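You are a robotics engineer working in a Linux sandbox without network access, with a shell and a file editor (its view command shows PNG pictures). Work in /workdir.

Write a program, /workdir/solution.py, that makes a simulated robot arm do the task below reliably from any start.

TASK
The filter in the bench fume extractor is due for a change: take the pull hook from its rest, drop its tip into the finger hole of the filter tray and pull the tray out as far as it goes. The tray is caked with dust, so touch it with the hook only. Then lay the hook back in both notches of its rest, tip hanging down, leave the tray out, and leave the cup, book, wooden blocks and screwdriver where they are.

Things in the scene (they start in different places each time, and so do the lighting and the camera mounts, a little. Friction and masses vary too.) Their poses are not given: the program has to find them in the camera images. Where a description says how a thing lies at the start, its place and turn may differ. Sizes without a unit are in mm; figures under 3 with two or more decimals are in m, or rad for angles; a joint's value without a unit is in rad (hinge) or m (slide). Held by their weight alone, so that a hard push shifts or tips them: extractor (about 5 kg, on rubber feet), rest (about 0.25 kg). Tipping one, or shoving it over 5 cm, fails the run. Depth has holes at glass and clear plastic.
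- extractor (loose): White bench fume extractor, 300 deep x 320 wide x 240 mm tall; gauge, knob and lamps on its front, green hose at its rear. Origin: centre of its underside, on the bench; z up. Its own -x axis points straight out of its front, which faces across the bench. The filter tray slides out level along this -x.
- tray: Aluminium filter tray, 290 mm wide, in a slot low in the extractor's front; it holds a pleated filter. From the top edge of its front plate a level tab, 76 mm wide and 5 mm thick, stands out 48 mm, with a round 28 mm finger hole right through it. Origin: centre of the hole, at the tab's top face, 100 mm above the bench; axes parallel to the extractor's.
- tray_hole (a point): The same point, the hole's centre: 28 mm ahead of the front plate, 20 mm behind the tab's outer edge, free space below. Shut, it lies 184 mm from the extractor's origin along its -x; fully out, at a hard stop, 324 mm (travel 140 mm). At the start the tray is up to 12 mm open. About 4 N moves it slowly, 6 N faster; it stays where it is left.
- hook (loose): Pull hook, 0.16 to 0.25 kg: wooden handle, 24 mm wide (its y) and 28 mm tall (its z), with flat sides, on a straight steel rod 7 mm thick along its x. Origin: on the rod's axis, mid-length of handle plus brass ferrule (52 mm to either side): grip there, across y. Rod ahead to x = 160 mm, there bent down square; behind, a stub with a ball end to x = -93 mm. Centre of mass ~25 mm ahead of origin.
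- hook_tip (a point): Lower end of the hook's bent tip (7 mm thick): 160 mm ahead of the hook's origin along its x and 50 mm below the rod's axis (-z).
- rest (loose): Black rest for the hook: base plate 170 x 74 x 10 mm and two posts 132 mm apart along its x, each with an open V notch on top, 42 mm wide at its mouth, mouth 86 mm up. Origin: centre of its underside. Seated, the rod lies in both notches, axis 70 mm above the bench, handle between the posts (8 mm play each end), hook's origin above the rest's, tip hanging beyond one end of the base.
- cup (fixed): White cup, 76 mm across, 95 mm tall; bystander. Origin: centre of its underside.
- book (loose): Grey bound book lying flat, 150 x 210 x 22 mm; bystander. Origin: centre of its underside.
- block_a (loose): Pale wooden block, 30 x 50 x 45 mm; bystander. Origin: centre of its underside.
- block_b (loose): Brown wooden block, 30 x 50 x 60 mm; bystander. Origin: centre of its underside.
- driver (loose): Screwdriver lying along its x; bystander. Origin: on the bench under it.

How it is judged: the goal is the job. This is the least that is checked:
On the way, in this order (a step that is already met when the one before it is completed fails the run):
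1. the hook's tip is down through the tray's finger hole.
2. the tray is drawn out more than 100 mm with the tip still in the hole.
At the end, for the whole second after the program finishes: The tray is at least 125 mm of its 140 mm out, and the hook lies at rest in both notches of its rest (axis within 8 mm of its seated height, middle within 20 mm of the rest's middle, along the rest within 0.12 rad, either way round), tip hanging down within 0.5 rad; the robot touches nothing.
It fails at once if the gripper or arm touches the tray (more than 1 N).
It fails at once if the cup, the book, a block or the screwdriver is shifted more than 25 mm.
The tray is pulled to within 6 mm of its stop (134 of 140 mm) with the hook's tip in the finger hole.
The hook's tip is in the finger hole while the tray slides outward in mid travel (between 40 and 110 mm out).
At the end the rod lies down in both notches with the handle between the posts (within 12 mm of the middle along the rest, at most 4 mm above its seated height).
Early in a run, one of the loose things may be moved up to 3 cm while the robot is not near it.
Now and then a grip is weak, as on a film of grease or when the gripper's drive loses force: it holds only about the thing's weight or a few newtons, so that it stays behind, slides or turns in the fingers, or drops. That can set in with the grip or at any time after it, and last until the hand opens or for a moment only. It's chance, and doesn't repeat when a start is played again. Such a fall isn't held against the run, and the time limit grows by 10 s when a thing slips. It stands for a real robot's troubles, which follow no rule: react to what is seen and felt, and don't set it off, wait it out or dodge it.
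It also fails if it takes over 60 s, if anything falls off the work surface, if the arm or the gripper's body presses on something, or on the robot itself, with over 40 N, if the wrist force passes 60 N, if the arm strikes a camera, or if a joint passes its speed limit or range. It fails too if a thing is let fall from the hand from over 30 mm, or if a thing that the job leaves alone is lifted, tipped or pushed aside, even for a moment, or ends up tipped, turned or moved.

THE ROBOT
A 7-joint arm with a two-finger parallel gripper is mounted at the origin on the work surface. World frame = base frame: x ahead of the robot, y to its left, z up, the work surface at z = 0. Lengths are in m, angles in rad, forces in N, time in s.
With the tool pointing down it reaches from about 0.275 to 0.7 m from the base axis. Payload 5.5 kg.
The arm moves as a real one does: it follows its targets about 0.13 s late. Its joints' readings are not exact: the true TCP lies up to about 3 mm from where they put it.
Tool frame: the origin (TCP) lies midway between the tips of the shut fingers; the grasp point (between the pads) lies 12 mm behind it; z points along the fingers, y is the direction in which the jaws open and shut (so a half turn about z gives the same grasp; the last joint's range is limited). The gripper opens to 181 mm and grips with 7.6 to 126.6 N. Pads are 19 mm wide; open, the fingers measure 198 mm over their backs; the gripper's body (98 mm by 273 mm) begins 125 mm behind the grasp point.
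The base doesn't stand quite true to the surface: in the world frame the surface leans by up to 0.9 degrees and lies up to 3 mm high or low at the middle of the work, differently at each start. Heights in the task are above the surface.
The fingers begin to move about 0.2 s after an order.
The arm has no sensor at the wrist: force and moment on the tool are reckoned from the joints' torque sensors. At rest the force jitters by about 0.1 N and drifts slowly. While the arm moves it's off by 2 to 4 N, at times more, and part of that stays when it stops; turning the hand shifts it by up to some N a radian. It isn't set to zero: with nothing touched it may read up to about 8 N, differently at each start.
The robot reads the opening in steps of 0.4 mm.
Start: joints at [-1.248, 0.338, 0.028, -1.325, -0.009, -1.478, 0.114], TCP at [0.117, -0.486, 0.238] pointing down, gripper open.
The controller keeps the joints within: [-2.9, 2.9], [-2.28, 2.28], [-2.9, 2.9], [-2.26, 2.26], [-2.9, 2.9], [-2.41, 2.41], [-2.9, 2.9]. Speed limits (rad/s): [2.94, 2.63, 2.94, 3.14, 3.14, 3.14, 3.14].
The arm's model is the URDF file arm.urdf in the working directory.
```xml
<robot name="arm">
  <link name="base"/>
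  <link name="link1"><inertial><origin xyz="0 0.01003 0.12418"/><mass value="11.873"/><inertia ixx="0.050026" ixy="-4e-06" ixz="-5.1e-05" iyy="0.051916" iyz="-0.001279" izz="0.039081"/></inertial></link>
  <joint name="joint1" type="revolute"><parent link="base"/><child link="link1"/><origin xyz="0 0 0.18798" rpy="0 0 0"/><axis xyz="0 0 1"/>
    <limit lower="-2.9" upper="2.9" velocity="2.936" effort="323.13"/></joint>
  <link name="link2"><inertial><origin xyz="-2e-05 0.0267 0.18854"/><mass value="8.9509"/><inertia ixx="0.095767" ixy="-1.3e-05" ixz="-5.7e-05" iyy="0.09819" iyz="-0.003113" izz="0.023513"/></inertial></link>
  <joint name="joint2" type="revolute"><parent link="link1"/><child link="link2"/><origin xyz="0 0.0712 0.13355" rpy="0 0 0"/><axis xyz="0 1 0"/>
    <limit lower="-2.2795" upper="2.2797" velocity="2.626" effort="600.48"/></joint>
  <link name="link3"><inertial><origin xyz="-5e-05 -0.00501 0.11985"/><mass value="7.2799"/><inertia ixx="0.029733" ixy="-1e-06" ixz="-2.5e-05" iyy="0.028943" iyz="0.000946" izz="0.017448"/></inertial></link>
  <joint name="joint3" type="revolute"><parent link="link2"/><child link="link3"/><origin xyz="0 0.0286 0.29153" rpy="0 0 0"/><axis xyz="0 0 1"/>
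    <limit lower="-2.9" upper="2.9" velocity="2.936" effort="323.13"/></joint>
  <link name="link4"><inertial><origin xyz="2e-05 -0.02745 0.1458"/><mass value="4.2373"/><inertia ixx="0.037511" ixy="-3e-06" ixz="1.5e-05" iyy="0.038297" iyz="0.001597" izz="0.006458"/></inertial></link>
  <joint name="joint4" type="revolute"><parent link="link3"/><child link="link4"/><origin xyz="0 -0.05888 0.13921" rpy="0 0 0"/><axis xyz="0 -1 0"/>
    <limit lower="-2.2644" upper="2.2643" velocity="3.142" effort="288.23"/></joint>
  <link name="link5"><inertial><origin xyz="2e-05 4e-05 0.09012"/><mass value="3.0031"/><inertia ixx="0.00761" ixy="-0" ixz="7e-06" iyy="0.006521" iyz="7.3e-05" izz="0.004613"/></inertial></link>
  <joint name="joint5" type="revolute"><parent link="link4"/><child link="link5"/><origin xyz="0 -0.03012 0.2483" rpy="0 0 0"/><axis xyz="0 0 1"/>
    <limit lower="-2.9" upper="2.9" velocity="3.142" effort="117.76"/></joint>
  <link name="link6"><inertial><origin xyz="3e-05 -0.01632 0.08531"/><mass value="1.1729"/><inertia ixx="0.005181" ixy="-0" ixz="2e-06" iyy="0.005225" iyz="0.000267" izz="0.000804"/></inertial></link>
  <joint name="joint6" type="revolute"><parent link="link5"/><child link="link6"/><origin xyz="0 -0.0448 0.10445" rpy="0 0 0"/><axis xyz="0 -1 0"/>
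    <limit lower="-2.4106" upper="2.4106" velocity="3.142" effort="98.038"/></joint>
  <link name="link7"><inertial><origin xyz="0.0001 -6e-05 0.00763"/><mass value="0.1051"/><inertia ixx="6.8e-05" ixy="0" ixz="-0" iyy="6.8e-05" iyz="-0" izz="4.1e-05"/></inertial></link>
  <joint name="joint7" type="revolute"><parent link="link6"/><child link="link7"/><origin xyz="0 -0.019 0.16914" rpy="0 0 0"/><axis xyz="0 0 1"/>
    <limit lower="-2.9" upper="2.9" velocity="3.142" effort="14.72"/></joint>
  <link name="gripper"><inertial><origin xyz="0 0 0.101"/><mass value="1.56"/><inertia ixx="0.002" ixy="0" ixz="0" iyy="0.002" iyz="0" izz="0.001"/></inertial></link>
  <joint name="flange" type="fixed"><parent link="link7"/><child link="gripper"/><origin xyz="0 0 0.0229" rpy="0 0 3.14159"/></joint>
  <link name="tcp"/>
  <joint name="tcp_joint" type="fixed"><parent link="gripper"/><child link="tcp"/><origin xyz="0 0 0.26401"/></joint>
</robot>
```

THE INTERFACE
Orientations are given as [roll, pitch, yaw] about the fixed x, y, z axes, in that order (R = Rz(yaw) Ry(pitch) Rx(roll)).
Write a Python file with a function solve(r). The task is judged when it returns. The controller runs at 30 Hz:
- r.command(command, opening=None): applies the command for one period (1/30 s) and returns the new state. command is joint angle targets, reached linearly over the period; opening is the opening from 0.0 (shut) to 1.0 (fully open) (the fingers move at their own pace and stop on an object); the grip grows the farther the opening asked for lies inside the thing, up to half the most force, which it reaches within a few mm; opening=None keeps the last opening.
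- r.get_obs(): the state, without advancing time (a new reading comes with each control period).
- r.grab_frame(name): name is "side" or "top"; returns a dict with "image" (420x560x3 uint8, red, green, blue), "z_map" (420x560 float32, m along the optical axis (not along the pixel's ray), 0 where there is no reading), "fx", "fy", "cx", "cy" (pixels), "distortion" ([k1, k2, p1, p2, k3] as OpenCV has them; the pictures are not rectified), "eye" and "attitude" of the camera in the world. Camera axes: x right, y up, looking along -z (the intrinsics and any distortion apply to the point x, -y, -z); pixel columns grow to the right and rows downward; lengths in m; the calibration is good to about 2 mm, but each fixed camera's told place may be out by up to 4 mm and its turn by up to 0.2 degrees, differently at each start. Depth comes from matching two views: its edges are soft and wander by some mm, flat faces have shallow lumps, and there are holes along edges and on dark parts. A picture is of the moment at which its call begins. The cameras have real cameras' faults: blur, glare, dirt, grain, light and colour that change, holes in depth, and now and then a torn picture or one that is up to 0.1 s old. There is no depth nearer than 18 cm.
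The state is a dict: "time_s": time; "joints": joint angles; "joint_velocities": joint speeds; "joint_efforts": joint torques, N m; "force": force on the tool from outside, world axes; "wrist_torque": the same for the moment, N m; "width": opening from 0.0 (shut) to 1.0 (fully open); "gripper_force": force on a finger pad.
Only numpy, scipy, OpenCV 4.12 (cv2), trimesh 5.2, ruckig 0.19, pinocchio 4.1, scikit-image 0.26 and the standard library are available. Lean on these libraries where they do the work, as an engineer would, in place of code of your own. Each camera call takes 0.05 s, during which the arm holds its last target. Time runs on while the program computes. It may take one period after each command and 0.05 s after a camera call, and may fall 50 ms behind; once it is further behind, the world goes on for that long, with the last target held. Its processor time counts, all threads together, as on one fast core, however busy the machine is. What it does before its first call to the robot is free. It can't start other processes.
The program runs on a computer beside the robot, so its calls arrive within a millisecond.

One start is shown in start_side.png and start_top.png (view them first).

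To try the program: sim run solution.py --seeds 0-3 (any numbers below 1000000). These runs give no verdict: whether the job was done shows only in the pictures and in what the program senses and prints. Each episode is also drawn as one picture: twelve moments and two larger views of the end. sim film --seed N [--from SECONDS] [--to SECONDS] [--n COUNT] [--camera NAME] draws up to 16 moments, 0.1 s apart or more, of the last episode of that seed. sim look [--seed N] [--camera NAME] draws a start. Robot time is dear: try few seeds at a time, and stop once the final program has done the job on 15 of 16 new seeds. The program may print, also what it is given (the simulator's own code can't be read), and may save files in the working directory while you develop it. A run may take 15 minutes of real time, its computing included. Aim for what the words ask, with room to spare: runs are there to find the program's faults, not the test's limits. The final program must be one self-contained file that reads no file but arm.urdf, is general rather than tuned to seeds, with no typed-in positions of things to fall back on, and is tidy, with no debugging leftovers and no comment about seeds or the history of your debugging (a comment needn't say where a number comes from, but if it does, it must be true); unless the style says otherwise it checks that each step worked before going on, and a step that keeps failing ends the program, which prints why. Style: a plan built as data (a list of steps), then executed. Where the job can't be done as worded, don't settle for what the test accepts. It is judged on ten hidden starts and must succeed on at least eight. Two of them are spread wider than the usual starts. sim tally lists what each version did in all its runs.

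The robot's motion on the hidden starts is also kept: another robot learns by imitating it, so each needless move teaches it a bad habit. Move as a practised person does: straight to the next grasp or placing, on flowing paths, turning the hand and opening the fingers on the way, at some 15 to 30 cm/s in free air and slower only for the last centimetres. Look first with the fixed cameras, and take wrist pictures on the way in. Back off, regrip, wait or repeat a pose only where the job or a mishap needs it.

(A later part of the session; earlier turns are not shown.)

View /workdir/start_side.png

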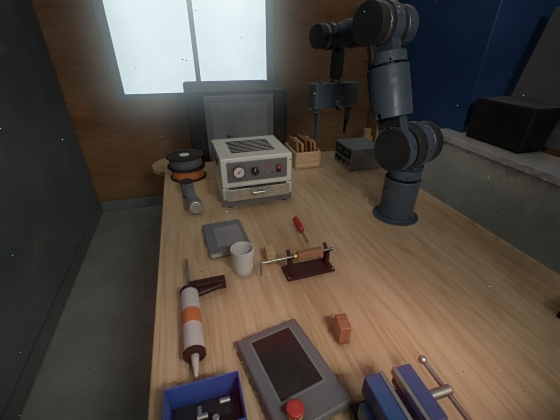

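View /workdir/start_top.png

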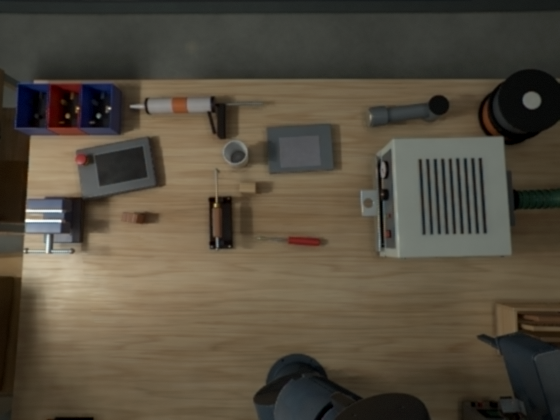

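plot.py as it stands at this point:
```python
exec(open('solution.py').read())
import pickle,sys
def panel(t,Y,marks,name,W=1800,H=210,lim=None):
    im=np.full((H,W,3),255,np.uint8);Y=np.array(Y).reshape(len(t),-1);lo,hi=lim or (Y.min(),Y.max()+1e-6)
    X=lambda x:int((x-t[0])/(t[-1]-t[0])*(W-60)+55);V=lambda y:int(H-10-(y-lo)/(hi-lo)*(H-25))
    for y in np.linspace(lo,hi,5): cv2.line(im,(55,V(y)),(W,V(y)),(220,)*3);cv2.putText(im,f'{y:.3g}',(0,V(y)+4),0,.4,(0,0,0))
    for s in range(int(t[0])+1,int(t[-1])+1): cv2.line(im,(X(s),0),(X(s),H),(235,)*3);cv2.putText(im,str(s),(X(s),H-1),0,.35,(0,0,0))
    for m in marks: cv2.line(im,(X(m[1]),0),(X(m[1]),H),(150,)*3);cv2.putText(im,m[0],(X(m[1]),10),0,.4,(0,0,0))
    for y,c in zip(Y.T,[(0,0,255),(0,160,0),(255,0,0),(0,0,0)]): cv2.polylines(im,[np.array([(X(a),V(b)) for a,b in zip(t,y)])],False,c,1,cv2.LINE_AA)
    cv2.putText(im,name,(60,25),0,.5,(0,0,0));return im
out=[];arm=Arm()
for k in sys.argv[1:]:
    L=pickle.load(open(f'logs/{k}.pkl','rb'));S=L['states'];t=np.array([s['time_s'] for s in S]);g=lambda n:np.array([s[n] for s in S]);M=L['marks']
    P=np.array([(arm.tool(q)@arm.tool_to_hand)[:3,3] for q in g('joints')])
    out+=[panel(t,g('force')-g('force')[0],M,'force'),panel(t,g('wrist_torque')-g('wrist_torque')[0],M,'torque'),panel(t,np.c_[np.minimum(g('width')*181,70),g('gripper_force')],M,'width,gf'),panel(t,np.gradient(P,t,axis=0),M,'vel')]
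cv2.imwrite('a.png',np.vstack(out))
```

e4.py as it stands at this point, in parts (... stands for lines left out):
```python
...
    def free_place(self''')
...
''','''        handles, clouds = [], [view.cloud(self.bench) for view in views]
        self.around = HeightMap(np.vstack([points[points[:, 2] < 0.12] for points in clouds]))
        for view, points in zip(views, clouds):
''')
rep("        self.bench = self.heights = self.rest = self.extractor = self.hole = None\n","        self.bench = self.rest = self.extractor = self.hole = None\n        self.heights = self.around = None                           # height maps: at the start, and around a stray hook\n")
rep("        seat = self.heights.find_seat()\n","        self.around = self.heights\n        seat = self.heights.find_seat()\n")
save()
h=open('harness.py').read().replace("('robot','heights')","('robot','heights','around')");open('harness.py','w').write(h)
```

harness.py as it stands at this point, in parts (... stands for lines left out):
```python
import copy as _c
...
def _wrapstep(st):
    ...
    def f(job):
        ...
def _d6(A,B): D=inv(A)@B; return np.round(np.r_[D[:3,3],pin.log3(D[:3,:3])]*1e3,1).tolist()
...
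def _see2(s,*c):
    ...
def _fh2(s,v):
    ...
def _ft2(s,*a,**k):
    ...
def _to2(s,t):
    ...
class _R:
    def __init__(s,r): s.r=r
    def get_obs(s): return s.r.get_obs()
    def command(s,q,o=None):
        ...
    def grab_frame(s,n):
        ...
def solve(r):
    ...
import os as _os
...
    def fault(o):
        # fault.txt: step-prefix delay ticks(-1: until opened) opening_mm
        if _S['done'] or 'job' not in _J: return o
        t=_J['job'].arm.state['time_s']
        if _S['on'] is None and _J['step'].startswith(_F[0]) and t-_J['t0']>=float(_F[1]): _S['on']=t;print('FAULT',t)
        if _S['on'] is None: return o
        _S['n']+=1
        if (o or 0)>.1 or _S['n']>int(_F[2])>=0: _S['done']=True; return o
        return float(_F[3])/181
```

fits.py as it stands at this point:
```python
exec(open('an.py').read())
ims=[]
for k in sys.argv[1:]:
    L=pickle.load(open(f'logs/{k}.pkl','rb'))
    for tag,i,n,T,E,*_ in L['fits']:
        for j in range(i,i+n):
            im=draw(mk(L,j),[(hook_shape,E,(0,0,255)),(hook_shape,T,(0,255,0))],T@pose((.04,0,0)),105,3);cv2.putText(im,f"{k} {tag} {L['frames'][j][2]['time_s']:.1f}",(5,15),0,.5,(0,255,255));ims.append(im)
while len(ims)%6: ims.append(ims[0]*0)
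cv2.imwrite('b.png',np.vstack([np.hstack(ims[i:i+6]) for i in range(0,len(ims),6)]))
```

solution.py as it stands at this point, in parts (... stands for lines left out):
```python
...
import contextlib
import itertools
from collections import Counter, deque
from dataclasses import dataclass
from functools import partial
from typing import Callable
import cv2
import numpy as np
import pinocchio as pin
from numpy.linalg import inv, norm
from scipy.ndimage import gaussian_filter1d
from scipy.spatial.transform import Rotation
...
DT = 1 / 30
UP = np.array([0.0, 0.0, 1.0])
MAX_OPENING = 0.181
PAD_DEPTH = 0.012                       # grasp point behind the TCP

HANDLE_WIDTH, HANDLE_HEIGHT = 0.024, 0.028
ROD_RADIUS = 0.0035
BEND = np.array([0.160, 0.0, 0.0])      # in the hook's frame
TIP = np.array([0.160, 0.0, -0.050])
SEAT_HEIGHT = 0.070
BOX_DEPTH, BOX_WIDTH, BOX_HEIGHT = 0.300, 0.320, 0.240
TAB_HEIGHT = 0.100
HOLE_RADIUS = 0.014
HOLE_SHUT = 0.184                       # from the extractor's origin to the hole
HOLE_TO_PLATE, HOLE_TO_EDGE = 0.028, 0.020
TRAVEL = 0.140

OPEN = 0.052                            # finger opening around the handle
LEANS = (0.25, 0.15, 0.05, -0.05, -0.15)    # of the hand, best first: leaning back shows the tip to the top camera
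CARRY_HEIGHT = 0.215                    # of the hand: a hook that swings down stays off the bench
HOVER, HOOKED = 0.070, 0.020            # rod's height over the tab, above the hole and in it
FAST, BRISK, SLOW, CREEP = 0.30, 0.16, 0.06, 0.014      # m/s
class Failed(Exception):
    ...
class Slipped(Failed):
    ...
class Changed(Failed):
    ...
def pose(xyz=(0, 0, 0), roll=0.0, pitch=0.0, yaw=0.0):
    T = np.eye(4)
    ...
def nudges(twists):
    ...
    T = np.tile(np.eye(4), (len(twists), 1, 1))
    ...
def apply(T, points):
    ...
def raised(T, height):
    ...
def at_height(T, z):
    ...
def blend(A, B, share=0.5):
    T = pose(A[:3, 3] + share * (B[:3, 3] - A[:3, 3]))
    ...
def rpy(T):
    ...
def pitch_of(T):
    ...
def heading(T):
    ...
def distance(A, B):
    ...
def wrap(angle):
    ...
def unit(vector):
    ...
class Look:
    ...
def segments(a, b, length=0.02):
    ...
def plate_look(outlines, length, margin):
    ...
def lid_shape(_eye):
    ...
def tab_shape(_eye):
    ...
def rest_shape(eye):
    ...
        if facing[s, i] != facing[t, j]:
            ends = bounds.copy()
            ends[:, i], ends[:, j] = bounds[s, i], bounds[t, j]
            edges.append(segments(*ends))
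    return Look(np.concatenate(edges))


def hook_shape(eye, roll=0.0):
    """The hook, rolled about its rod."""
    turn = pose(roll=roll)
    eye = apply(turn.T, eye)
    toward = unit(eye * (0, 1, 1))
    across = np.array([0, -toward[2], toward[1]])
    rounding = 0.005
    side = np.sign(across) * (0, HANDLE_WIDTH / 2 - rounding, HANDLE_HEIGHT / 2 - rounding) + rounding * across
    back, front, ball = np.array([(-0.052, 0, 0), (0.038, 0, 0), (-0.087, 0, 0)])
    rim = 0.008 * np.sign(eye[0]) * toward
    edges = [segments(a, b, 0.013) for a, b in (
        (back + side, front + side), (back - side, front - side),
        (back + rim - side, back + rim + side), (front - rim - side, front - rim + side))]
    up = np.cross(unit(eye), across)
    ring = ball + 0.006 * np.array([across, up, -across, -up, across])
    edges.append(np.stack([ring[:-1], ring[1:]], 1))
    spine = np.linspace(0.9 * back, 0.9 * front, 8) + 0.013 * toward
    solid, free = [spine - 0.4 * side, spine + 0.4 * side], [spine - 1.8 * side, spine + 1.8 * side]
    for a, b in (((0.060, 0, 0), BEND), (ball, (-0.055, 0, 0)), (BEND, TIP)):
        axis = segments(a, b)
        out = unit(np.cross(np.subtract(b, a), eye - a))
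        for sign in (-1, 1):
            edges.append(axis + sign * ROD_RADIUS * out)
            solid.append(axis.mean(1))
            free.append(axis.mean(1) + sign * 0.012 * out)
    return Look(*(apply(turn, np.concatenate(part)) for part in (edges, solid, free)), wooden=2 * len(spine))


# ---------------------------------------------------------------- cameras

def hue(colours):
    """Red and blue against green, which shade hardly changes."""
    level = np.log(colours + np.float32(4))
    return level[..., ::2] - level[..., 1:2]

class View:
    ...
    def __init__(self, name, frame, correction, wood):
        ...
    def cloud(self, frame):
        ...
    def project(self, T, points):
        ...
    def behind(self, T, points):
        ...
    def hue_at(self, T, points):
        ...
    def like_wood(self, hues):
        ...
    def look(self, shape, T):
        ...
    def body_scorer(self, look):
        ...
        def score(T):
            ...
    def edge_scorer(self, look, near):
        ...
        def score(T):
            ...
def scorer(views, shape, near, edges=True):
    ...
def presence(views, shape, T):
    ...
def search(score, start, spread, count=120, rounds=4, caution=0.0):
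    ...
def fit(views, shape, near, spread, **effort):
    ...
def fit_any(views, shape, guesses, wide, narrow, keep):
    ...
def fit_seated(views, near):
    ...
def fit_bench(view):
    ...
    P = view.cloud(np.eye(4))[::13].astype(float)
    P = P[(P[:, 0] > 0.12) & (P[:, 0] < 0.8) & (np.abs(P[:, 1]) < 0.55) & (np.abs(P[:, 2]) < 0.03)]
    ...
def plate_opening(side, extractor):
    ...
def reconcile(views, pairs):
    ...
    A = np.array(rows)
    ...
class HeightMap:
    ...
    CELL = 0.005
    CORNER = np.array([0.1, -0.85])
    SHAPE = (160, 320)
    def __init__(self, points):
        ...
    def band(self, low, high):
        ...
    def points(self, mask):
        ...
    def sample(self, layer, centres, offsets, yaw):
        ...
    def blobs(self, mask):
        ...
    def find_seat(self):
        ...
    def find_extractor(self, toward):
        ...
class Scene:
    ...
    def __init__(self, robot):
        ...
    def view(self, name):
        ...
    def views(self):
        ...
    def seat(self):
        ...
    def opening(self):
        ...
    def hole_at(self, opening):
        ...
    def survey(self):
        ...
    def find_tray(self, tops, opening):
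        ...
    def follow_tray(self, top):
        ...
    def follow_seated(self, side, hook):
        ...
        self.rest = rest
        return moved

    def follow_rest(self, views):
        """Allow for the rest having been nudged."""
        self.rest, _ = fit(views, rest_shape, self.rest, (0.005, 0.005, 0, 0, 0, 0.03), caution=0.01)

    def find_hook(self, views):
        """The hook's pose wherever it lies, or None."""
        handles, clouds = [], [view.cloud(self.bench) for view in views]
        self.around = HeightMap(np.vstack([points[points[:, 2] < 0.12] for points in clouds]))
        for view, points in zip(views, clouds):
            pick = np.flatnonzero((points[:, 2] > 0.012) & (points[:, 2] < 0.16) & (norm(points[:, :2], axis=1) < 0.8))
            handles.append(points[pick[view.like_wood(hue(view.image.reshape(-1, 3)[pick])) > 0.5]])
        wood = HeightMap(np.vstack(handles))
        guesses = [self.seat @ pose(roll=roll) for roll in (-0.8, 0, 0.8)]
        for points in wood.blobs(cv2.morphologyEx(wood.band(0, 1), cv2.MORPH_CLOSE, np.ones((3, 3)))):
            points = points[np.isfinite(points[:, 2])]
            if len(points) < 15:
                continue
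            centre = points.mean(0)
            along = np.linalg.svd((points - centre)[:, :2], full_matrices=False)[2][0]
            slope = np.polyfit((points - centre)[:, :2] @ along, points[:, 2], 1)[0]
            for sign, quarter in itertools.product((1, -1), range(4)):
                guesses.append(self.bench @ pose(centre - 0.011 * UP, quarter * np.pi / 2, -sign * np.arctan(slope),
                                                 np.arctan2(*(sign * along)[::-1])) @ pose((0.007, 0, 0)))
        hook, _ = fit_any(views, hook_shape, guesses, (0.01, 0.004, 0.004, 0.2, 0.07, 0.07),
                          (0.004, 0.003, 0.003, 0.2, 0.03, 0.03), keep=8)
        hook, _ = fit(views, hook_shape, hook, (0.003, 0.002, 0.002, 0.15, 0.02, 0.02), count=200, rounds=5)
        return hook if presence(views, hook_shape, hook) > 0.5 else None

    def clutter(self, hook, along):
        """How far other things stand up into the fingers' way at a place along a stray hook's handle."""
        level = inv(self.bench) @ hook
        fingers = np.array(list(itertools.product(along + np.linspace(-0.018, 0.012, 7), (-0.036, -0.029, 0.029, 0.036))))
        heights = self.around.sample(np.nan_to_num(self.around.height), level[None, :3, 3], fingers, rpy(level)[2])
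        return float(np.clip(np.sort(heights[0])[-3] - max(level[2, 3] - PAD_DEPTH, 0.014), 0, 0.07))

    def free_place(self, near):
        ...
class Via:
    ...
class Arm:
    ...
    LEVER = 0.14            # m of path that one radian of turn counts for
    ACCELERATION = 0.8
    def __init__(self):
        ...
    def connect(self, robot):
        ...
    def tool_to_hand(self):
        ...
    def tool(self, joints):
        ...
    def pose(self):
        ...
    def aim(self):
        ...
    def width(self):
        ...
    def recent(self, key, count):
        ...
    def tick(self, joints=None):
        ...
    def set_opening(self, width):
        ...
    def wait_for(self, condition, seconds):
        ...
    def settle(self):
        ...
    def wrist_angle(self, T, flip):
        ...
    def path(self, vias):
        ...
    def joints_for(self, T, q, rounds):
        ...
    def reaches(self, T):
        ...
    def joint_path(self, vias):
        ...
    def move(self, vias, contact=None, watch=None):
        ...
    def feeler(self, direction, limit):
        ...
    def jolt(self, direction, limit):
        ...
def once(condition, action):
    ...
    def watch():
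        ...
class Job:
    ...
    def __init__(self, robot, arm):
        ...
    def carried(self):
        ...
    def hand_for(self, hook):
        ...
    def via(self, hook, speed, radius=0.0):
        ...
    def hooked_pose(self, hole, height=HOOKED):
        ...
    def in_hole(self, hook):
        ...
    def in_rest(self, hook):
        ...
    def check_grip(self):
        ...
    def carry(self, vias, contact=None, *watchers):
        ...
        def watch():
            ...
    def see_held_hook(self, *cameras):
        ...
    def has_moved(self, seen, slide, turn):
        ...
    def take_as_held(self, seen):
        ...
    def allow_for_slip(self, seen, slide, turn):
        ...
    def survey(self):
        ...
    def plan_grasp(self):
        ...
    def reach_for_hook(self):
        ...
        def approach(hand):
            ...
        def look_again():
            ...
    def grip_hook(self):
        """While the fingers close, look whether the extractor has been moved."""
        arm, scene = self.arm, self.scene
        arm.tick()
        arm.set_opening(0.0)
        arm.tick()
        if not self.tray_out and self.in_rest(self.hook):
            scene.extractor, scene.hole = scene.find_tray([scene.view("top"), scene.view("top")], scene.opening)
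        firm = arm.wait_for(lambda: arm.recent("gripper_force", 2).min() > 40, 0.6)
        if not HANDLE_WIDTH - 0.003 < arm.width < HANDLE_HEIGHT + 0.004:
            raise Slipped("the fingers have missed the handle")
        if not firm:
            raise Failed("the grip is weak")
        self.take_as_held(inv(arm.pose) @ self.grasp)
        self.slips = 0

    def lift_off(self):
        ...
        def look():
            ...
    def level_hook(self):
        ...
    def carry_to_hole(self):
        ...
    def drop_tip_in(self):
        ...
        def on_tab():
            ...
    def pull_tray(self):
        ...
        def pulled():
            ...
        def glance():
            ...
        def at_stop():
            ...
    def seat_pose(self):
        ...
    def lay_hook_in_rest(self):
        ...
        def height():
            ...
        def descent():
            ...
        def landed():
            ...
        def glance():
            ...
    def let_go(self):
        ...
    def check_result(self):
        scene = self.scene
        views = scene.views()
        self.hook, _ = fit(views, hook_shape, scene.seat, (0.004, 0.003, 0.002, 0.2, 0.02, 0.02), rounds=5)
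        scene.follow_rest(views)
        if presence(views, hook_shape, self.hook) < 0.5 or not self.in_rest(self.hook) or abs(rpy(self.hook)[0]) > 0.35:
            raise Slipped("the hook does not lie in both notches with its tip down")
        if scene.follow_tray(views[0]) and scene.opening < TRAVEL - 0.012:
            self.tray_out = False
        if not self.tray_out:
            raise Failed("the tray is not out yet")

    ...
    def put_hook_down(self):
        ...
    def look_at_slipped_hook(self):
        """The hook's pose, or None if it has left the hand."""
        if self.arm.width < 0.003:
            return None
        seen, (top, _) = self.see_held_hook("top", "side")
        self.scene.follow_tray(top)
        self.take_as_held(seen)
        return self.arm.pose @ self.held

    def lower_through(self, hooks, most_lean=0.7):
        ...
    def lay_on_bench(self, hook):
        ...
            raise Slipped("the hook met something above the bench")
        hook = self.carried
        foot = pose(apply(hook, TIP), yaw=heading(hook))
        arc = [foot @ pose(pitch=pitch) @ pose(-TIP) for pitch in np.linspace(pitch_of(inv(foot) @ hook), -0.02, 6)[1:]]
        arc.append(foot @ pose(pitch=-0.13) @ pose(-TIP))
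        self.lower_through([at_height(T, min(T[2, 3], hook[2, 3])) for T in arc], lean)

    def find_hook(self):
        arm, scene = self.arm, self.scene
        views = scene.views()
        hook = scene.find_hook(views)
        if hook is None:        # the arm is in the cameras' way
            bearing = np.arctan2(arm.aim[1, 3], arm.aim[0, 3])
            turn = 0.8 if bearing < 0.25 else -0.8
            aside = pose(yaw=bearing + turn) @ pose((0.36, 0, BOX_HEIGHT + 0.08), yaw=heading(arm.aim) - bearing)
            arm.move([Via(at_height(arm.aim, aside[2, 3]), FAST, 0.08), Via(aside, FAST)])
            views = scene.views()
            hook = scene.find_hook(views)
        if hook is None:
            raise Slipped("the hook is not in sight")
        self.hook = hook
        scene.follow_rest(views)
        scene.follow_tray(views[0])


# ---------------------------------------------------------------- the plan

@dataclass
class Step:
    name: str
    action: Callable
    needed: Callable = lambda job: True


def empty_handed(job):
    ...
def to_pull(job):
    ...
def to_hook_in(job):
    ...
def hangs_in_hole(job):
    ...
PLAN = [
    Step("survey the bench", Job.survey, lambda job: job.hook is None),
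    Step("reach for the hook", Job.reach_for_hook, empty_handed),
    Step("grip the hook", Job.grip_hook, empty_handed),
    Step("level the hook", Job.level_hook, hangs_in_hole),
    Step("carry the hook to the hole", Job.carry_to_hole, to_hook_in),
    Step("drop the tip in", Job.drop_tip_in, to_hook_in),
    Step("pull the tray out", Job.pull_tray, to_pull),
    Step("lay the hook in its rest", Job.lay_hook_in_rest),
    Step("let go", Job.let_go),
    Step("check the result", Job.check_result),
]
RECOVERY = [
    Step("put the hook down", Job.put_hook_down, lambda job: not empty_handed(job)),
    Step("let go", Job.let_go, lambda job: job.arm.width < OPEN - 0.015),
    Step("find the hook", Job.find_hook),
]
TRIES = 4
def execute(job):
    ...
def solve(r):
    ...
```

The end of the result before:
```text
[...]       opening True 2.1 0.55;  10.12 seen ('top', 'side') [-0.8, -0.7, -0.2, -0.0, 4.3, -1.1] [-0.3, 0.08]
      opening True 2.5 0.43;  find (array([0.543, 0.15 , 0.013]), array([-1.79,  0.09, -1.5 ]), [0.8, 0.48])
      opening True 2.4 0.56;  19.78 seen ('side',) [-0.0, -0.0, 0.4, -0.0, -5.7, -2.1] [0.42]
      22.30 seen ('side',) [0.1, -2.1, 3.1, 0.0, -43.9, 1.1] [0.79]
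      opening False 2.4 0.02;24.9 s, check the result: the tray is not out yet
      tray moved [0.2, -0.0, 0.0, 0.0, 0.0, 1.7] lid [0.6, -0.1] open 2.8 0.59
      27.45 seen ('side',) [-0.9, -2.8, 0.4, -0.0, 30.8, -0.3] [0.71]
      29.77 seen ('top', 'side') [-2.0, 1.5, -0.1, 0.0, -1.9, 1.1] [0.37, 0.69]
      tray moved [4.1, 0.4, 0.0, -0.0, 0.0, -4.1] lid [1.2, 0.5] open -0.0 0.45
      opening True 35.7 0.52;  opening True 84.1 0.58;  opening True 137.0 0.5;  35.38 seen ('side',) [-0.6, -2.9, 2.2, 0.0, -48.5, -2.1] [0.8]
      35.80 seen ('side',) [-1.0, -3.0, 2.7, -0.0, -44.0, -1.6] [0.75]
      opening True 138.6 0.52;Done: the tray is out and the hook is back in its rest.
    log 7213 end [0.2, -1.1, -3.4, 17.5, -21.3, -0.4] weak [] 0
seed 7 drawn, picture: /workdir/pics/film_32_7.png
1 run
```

```bash
cd /workdir; python3 plot.py 7213; python3 fits.py 38266 7213; sim film --seed 7 --from 6.2 --to 12 --n 16; cp logs/38266.pkl logs/dropA.pkl;  cp logs/7213.pkl logs/hangA.pkl
```

View /workdir/a.png

View /workdir/b.png

```text
picture: /workdir/pics/part_2_7.png
```

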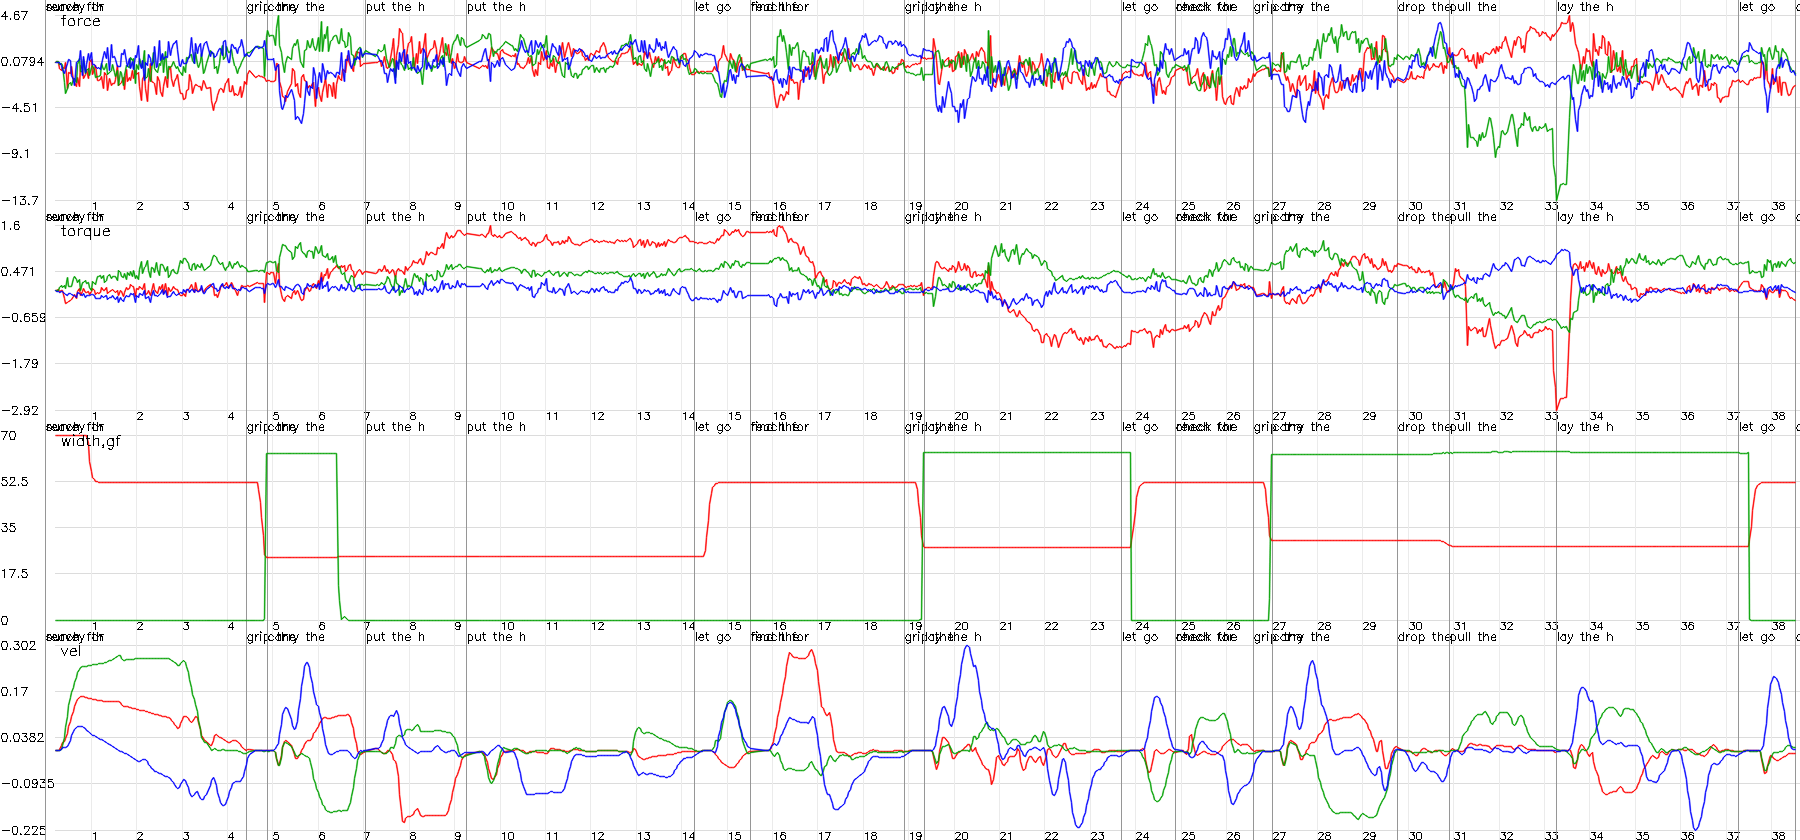

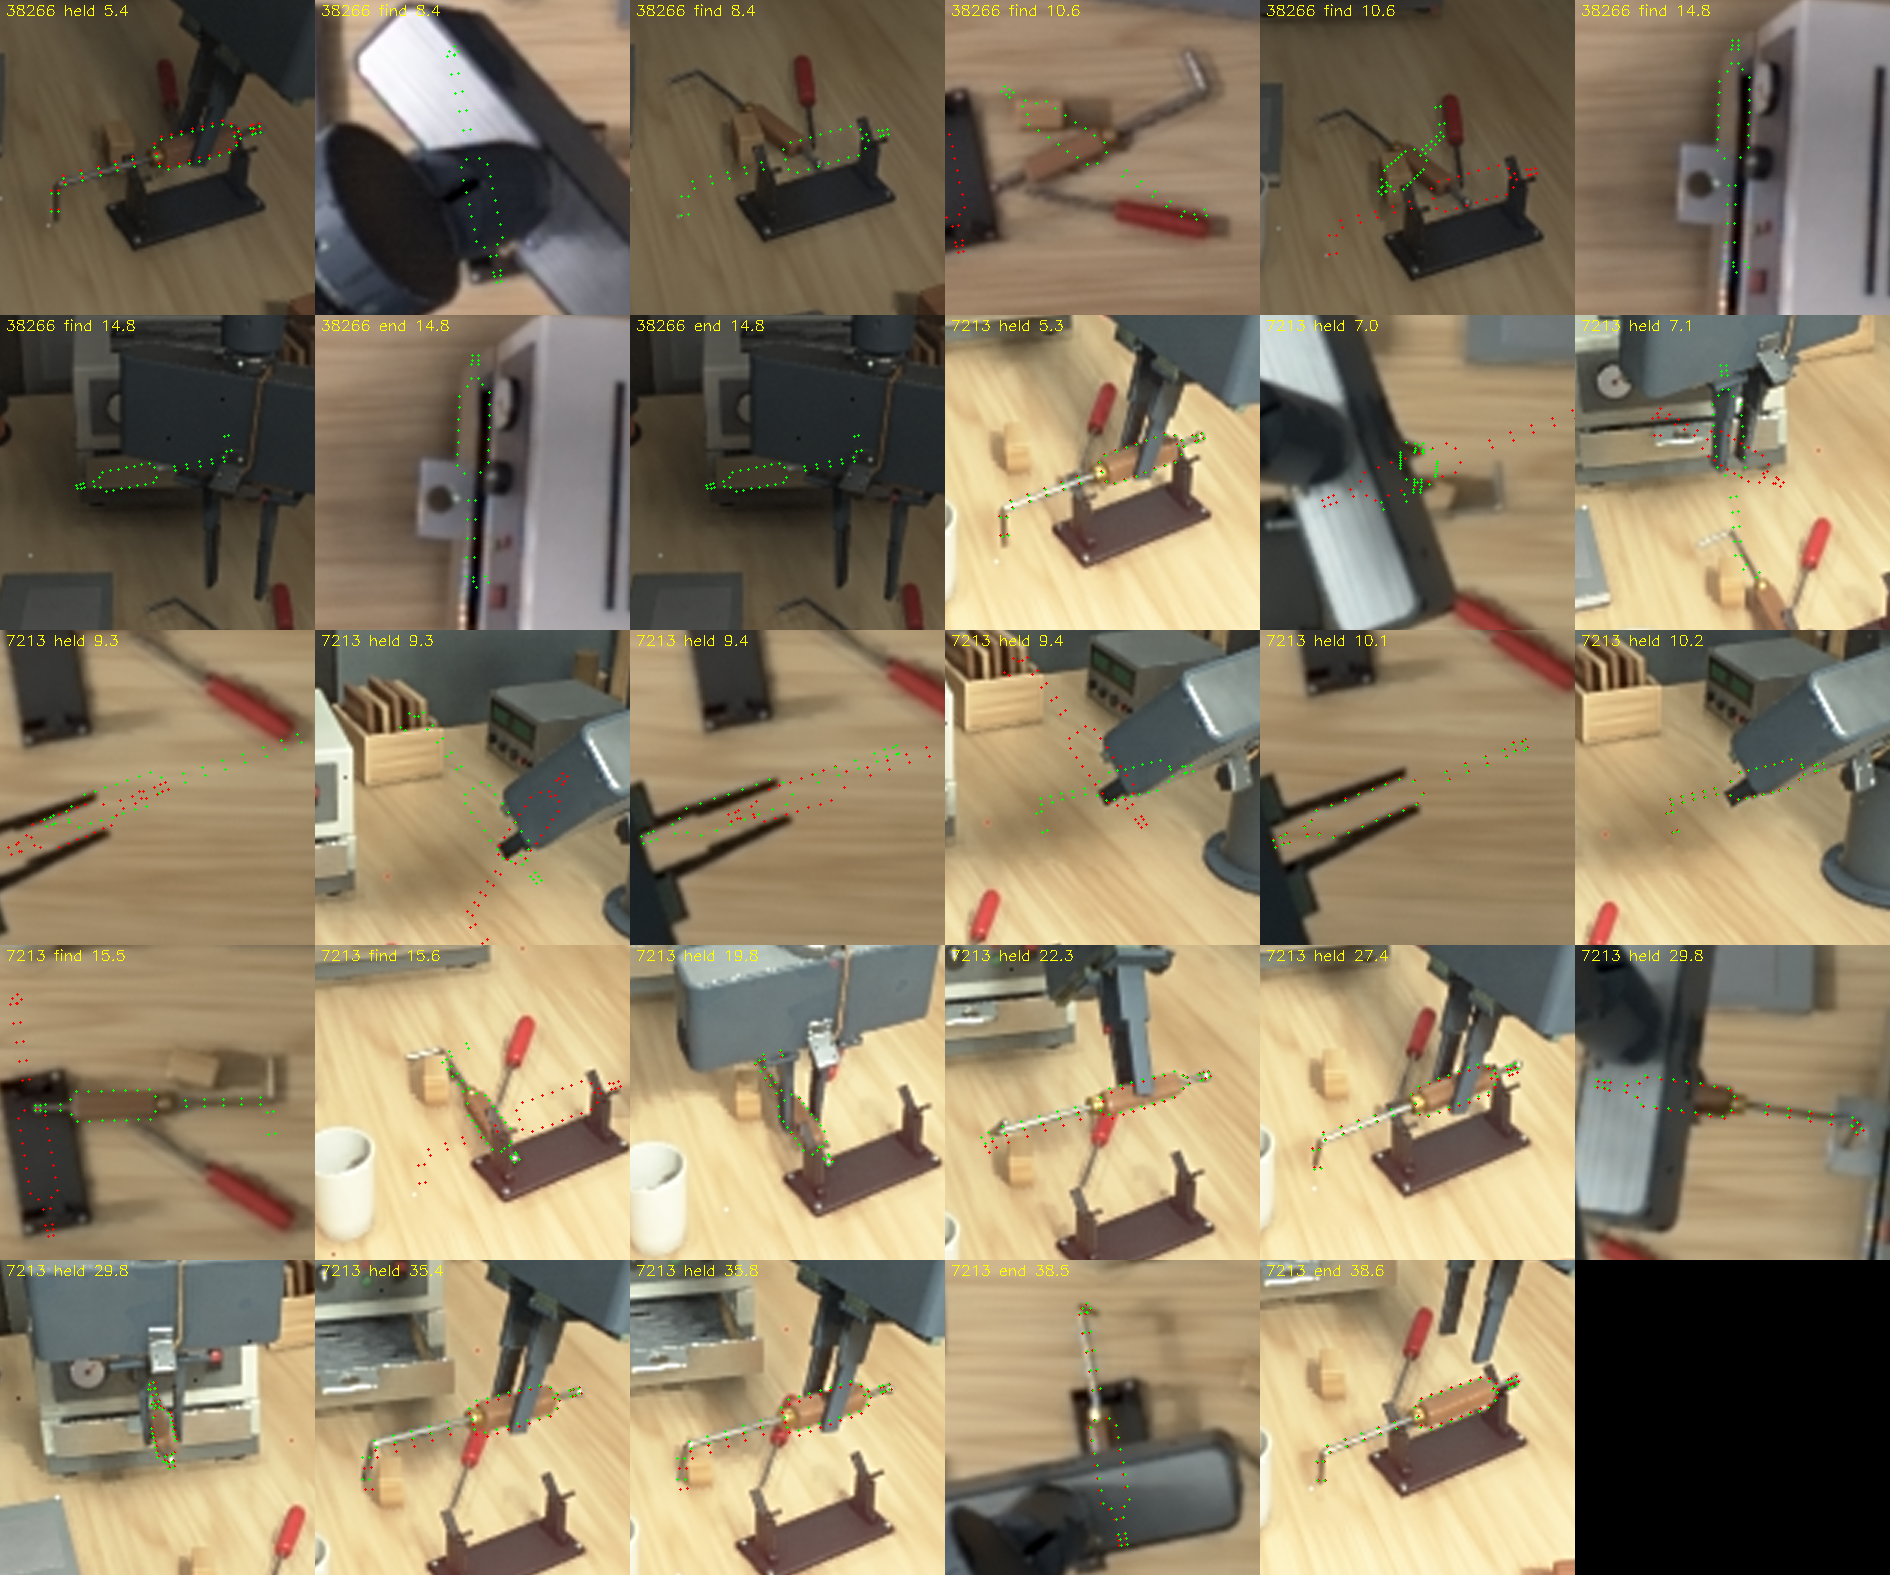

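```bash
cd /workdir; cat > e5.py <<'E'
exec(open('ed.py').read())
between("def hook_shape(","# ---------------------------------------------------------------- cameras",'''def rod_look(eye, a, b, length=0.02):
    axis = segments(a, b, length)
    out = unit(np.cross(np.subtract(b, a), eye - a))
    middles = axis.mean(1)
    return Look(np.r_[axis - ROD_RADIUS * out, axis + ROD_RADIUS * out],
                np.r_[middles, middles], np.r_[middles - 0.012 * out, middles + 0.012 * out])


def tip_shape(eye):
    return rod_look(eye, BEND - 0.008 * UP, TIP, 0.01)


def handle_look(eye):
    """The wooden handle, whose corners are rounded, and the ball behind it."""
    toward = unit(eye * (0, 1, 1))
    across = np.array([0, -toward[2], toward[1]])
    rounding = 0.005
    side = np.sign(across) * (0, HANDLE_WIDTH / 2 - rounding, HANDLE_HEIGHT / 2 - rounding) + rounding * across
    back, front = np.array([(-0.052, 0, 0), (0.038, 0, 0)])
    rim = 0.008 * np.sign(eye[0]) * toward
    edges = [segments(a, b, 0.013) for a, b in (
        (back + side, front + side), (back - side, front - side),
        (back + rim - side, back + rim + side), (front - rim - side, front - rim + side))]
    up = np.cross(unit(eye), across)
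    ring = BALL + 0.006 * np.array([across, up, -across, -up, across])
    spine = np.linspace(0.9 * back, 0.9 * front, 8) + 0.013 * toward
    return Look(np.concatenate([*edges, np.stack([ring[:-1], ring[1:]], 1)]),
                np.r_[spine - 0.4 * side, spine + 0.4 * side], np.r_[spine - 1.8 * side, spine + 1.8 * side])


def hook_shape(eye, roll=0.0):
    """The hook, rolled about its rod."""
    turn = pose(roll=roll)
    eye = apply(turn.T, eye)
    parts = [handle_look(eye), rod_look(eye, (0.060, 0, 0), BEND), rod_look(eye, BALL, (-0.055, 0, 0)),
             rod_look(eye, BEND, TIP)]
    return Look(*(apply(turn, np.concatenate([getattr(part, name) for part in parts]))
                  for name in ("edges", "solid", "free")), wooden=len(parts[0].solid))


''')
rep("TIP = np.array([0.160, 0.0, -0.050])\n","TIP = np.array([0.160, 0.0, -0.050])\nBALL = np.array([-0.087, 0.0, 0.0])\n")
between("    def find_hook(self, views):","    def clutter(",'''    def find_roll(self, views, hook):
        """The hook's pose, with its roll taken from where the tip shows best."""
        slides = np.array([pose((x, 0, 0)) for x in np.linspace(-0.004, 0.004, 5)])
        rolled = [hook @ pose(roll=roll) for roll in np.arange(0, 2 * np.pi, 0.1)]
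        rolled = [T for T in rolled if apply(inv(self.bench) @ T, TIP)[2] > -0.008] or [hook]
        return max(rolled, key=lambda T: scorer(views, tip_shape, T)(T @ slides).max())

    def find_hook(self, views):
        """The best pose for the hook wherever it lies, tried around every raised spot of the handle's colour."""
        clouds = [view.cloud(self.bench) for view in views]
        self.around = HeightMap(np.vstack([points[points[:, 2] < 0.12] for points in clouds]))
        spots = []
        for view, points in zip(views, clouds):
            pick = np.flatnonzero((points[:, 2] > 0.014) & (points[:, 2] < 0.16) & (norm(points[:, :2], axis=1) < 0.8))
            spots.append(points[pick[view.like_wood(hue(view.image.reshape(-1, 3)[pick])) > 0.5]])
        wood = HeightMap(np.vstack(spots))
        spots = apply(self.bench, wood.points(cv2.erode(wood.band(0, 1), np.ones((2, 2)))) - 0.012 * UP)
        x, y, z = apply(inv(self.extractor), spots).T
        on_tray = (x > HOLE_TO_PLATE - HOLE_SHUT - self.opening - 0.015) & (np.abs(y) < BOX_WIDTH / 2 + 0.01) & (z < 0.095)
        spots = spots[~on_tray][::1 + len(spots) // 250]
        guesses = [self.seat]
        for yaw in np.arange(0, 2 * np.pi, 0.2) if len(spots) else ():
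            tries = np.array([pose(spot) for spot in spots]) @ np.array(
                [pose(pitch=pitch, yaw=yaw) for pitch in (0.0, -0.2, -0.42, 0.25)])[:, None]
            tries = tries.reshape(-1, 4, 4)
            guesses.append(tries[scorer(views, hook_shape, tries[len(spots) // 2], edges=False)(tries).argmax()])
        hook, _ = fit_any(views, hook_shape, guesses, (0.008, 0.004, 0.004, 0, 0.07, 0.07),
                          (0.004, 0.003, 0.003, 0, 0.03, 0.03), keep=5)
        hook, _ = fit(views, hook_shape, self.find_roll(views, hook), (0.003, 0.002, 0.002, 0, 0.02, 0.02), count=200)
        return self.find_roll(views, hook)

''')
between("    def find_hook(self):\n","# ---------------------------------------------------------------- the plan\n",'''    def find_hook(self):
        arm, scene = self.arm, self.scene

        def look():
            views = scene.views()
            scene.follow_rest(views)
            scene.follow_tray(views[0])
            hook = scene.find_hook(views)
            return hook, presence(views if self.in_rest(hook) else views[:1], hook_shape, hook)

        hook, plainness = look()
        if plainness < 0.62:        # the arm is in the top camera's way
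            bearing = np.arctan2(arm.aim[1, 3], arm.aim[0, 3])
            turn = 0.8 if bearing < 0.25 else -0.8
            aside = pose(yaw=bearing + turn) @ pose((0.36, 0, BOX_HEIGHT + 0.08), yaw=heading(arm.aim) - bearing)
            arm.move([Via(at_height(arm.aim, aside[2, 3]), FAST, 0.08), Via(aside, FAST)])
            hook, plainness = look()
        if plainness < 0.52:
            raise Slipped("the hook is not in sight")
        self.hook = hook


''')
rep('''        self.hook, _ = fit(views, hook_shape, scene.seat, (0.004, 0.003, 0.002, 0.2, 0.02, 0.02), rounds=5)
''','''        hook, _ = fit(views, hook_shape, scene.seat, (0.004, 0.003, 0.002, 0, 0.02, 0.02), rounds=5)
        self.hook = scene.find_roll(views, hook)
''')
rep('''        if not HANDLE_WIDTH - 0.003 < arm.width < HANDLE_HEIGHT + 0.004:
            raise Slipped("the fingers have missed the handle")''','''        if abs(arm.width - (HANDLE_HEIGHT if abs(np.sin(self.roll)) > 0.5 else HANDLE_WIDTH)) > 0.003:
            raise Slipped("the handle does not lie flat between the pads")''')
rep('''        if self.arm.width < 0.003:
            return None
        seen, (top, _) = self.see_held_hook("top", "side")
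        self.scene.follow_tray(top)
        self.take_as_held(seen)
''','''        if self.arm.width < 0.003 or self.arm.recent("gripper_force", 3).max() < 0.2:
            return None
        seen, (top, _) = self.see_held_hook("top", "side")
        self.scene.follow_tray(top)
        self.take_as_held(seen)
''')
save()
h=open('harness.py').read()
h=h.replace("        return float(_F[3])/181","        if _S['n']>12 and max(s['gripper_force'] for s in _LOG['states'][-3:])<.1: _S['done']=True\n        return float(_F[3])/181")
open('harness.py','w').write(h)
E
python3 e5.py; cat > a5.py <<'E'
exec(open('an.py').read())
import time
ims=[];np.set_printoptions(precision=2)
for k in sys.argv[1:]:
    L=pickle.load(open(f'logs/{k}.pkl','rb'));sc=Scene(None);vars(sc).update(L['scene'])
    sc.hole=sc.hole_at(.008)
    for tag,i,n,T,E,*_ in L['fits']:
        if tag=='held' or L['frames'][i][0]!='top':continue
        V=[mk(L,i),mk(L,i+1)];t=time.process_time();h=sc.find_hook(V)
        print(k,tag,h[:3,3],rpy(h),[round(float(presence([v],hook_shape,h)),2) for v in V],round(time.process_time()-t,2))
        ims+=[draw(v,[(hook_shape,h,(0,255,0))],h@pose((.04,0,0)),105,3) for v in V]
while len(ims)%6: ims.append(ims[0]*0)
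cv2.imwrite('b.png',np.vstack([np.hstack(ims[i:i+6]) for i in range(0,len(ims),6)]))
E
OMP_NUM_THREADS=1 python3 a5.py dropA hangA 34586 55344 35977 38967 33618 57719 37082 23311 28957
```

View /workdir/b.png

```text
dropA find [ 0.14 -0.64  0.07] [ 0.   -0.29  2.98] [0.4, 0.46] 0.71
dropA find [0.53 0.11 0.01] [ 1.52  0.01 -1.17] [0.77, 0.71] 0.73
dropA find [0.52 0.11 0.01] [ 1.6  -0.03 -1.15] [0.73, 0.77] 0.69
dropA end [0.52 0.11 0.01] [ 1.6  -0.03 -1.15] [0.73, 0.77] 0.67
hangA find [0.54 0.15 0.01] [ 1.7   0.06 -1.51] [0.84, 0.55] 0.95
hangA end [0.49 0.23 0.07] [-0.07 -0.06  0.24] [0.33, 0.89] 0.76
34586 end [0.37 0.26 0.06] [-0.09 -0.03  0.09] [0.58, 0.9] 0.72
55344 end [0.46 0.4  0.06] [-0.08 -0.02 -0.28] [0.64, 0.93] 0.72
35977 end [0.51 0.19 0.07] [-0.   -0.   -0.23] [0.65, 1.02] 1.1
38967 end [0.47 0.26 0.07] [ 0.12 -0.01 -0.12] [0.66, 0.89] 0.77
33618 end [0.45 0.41 0.07] [ 0.   -0.01 -0.27] [0.6, 0.99] 0.68
57719 end [0.45 0.29 0.07] [0.   0.   0.28] [0.57, 0.98] 0.76
37082 end [0.51 0.23 0.07] [-0.   -0.06  0.2 ] [0.49, 0.97] 0.8
23311 end [0.49 0.22 0.07] [-0.07 -0.02 -0.09] [0.55, 0.9] 0.72
28957 end [0.42 0.27 0.07] [-0.   -0.04  0.08] [0.71, 0.99] 0.81
```

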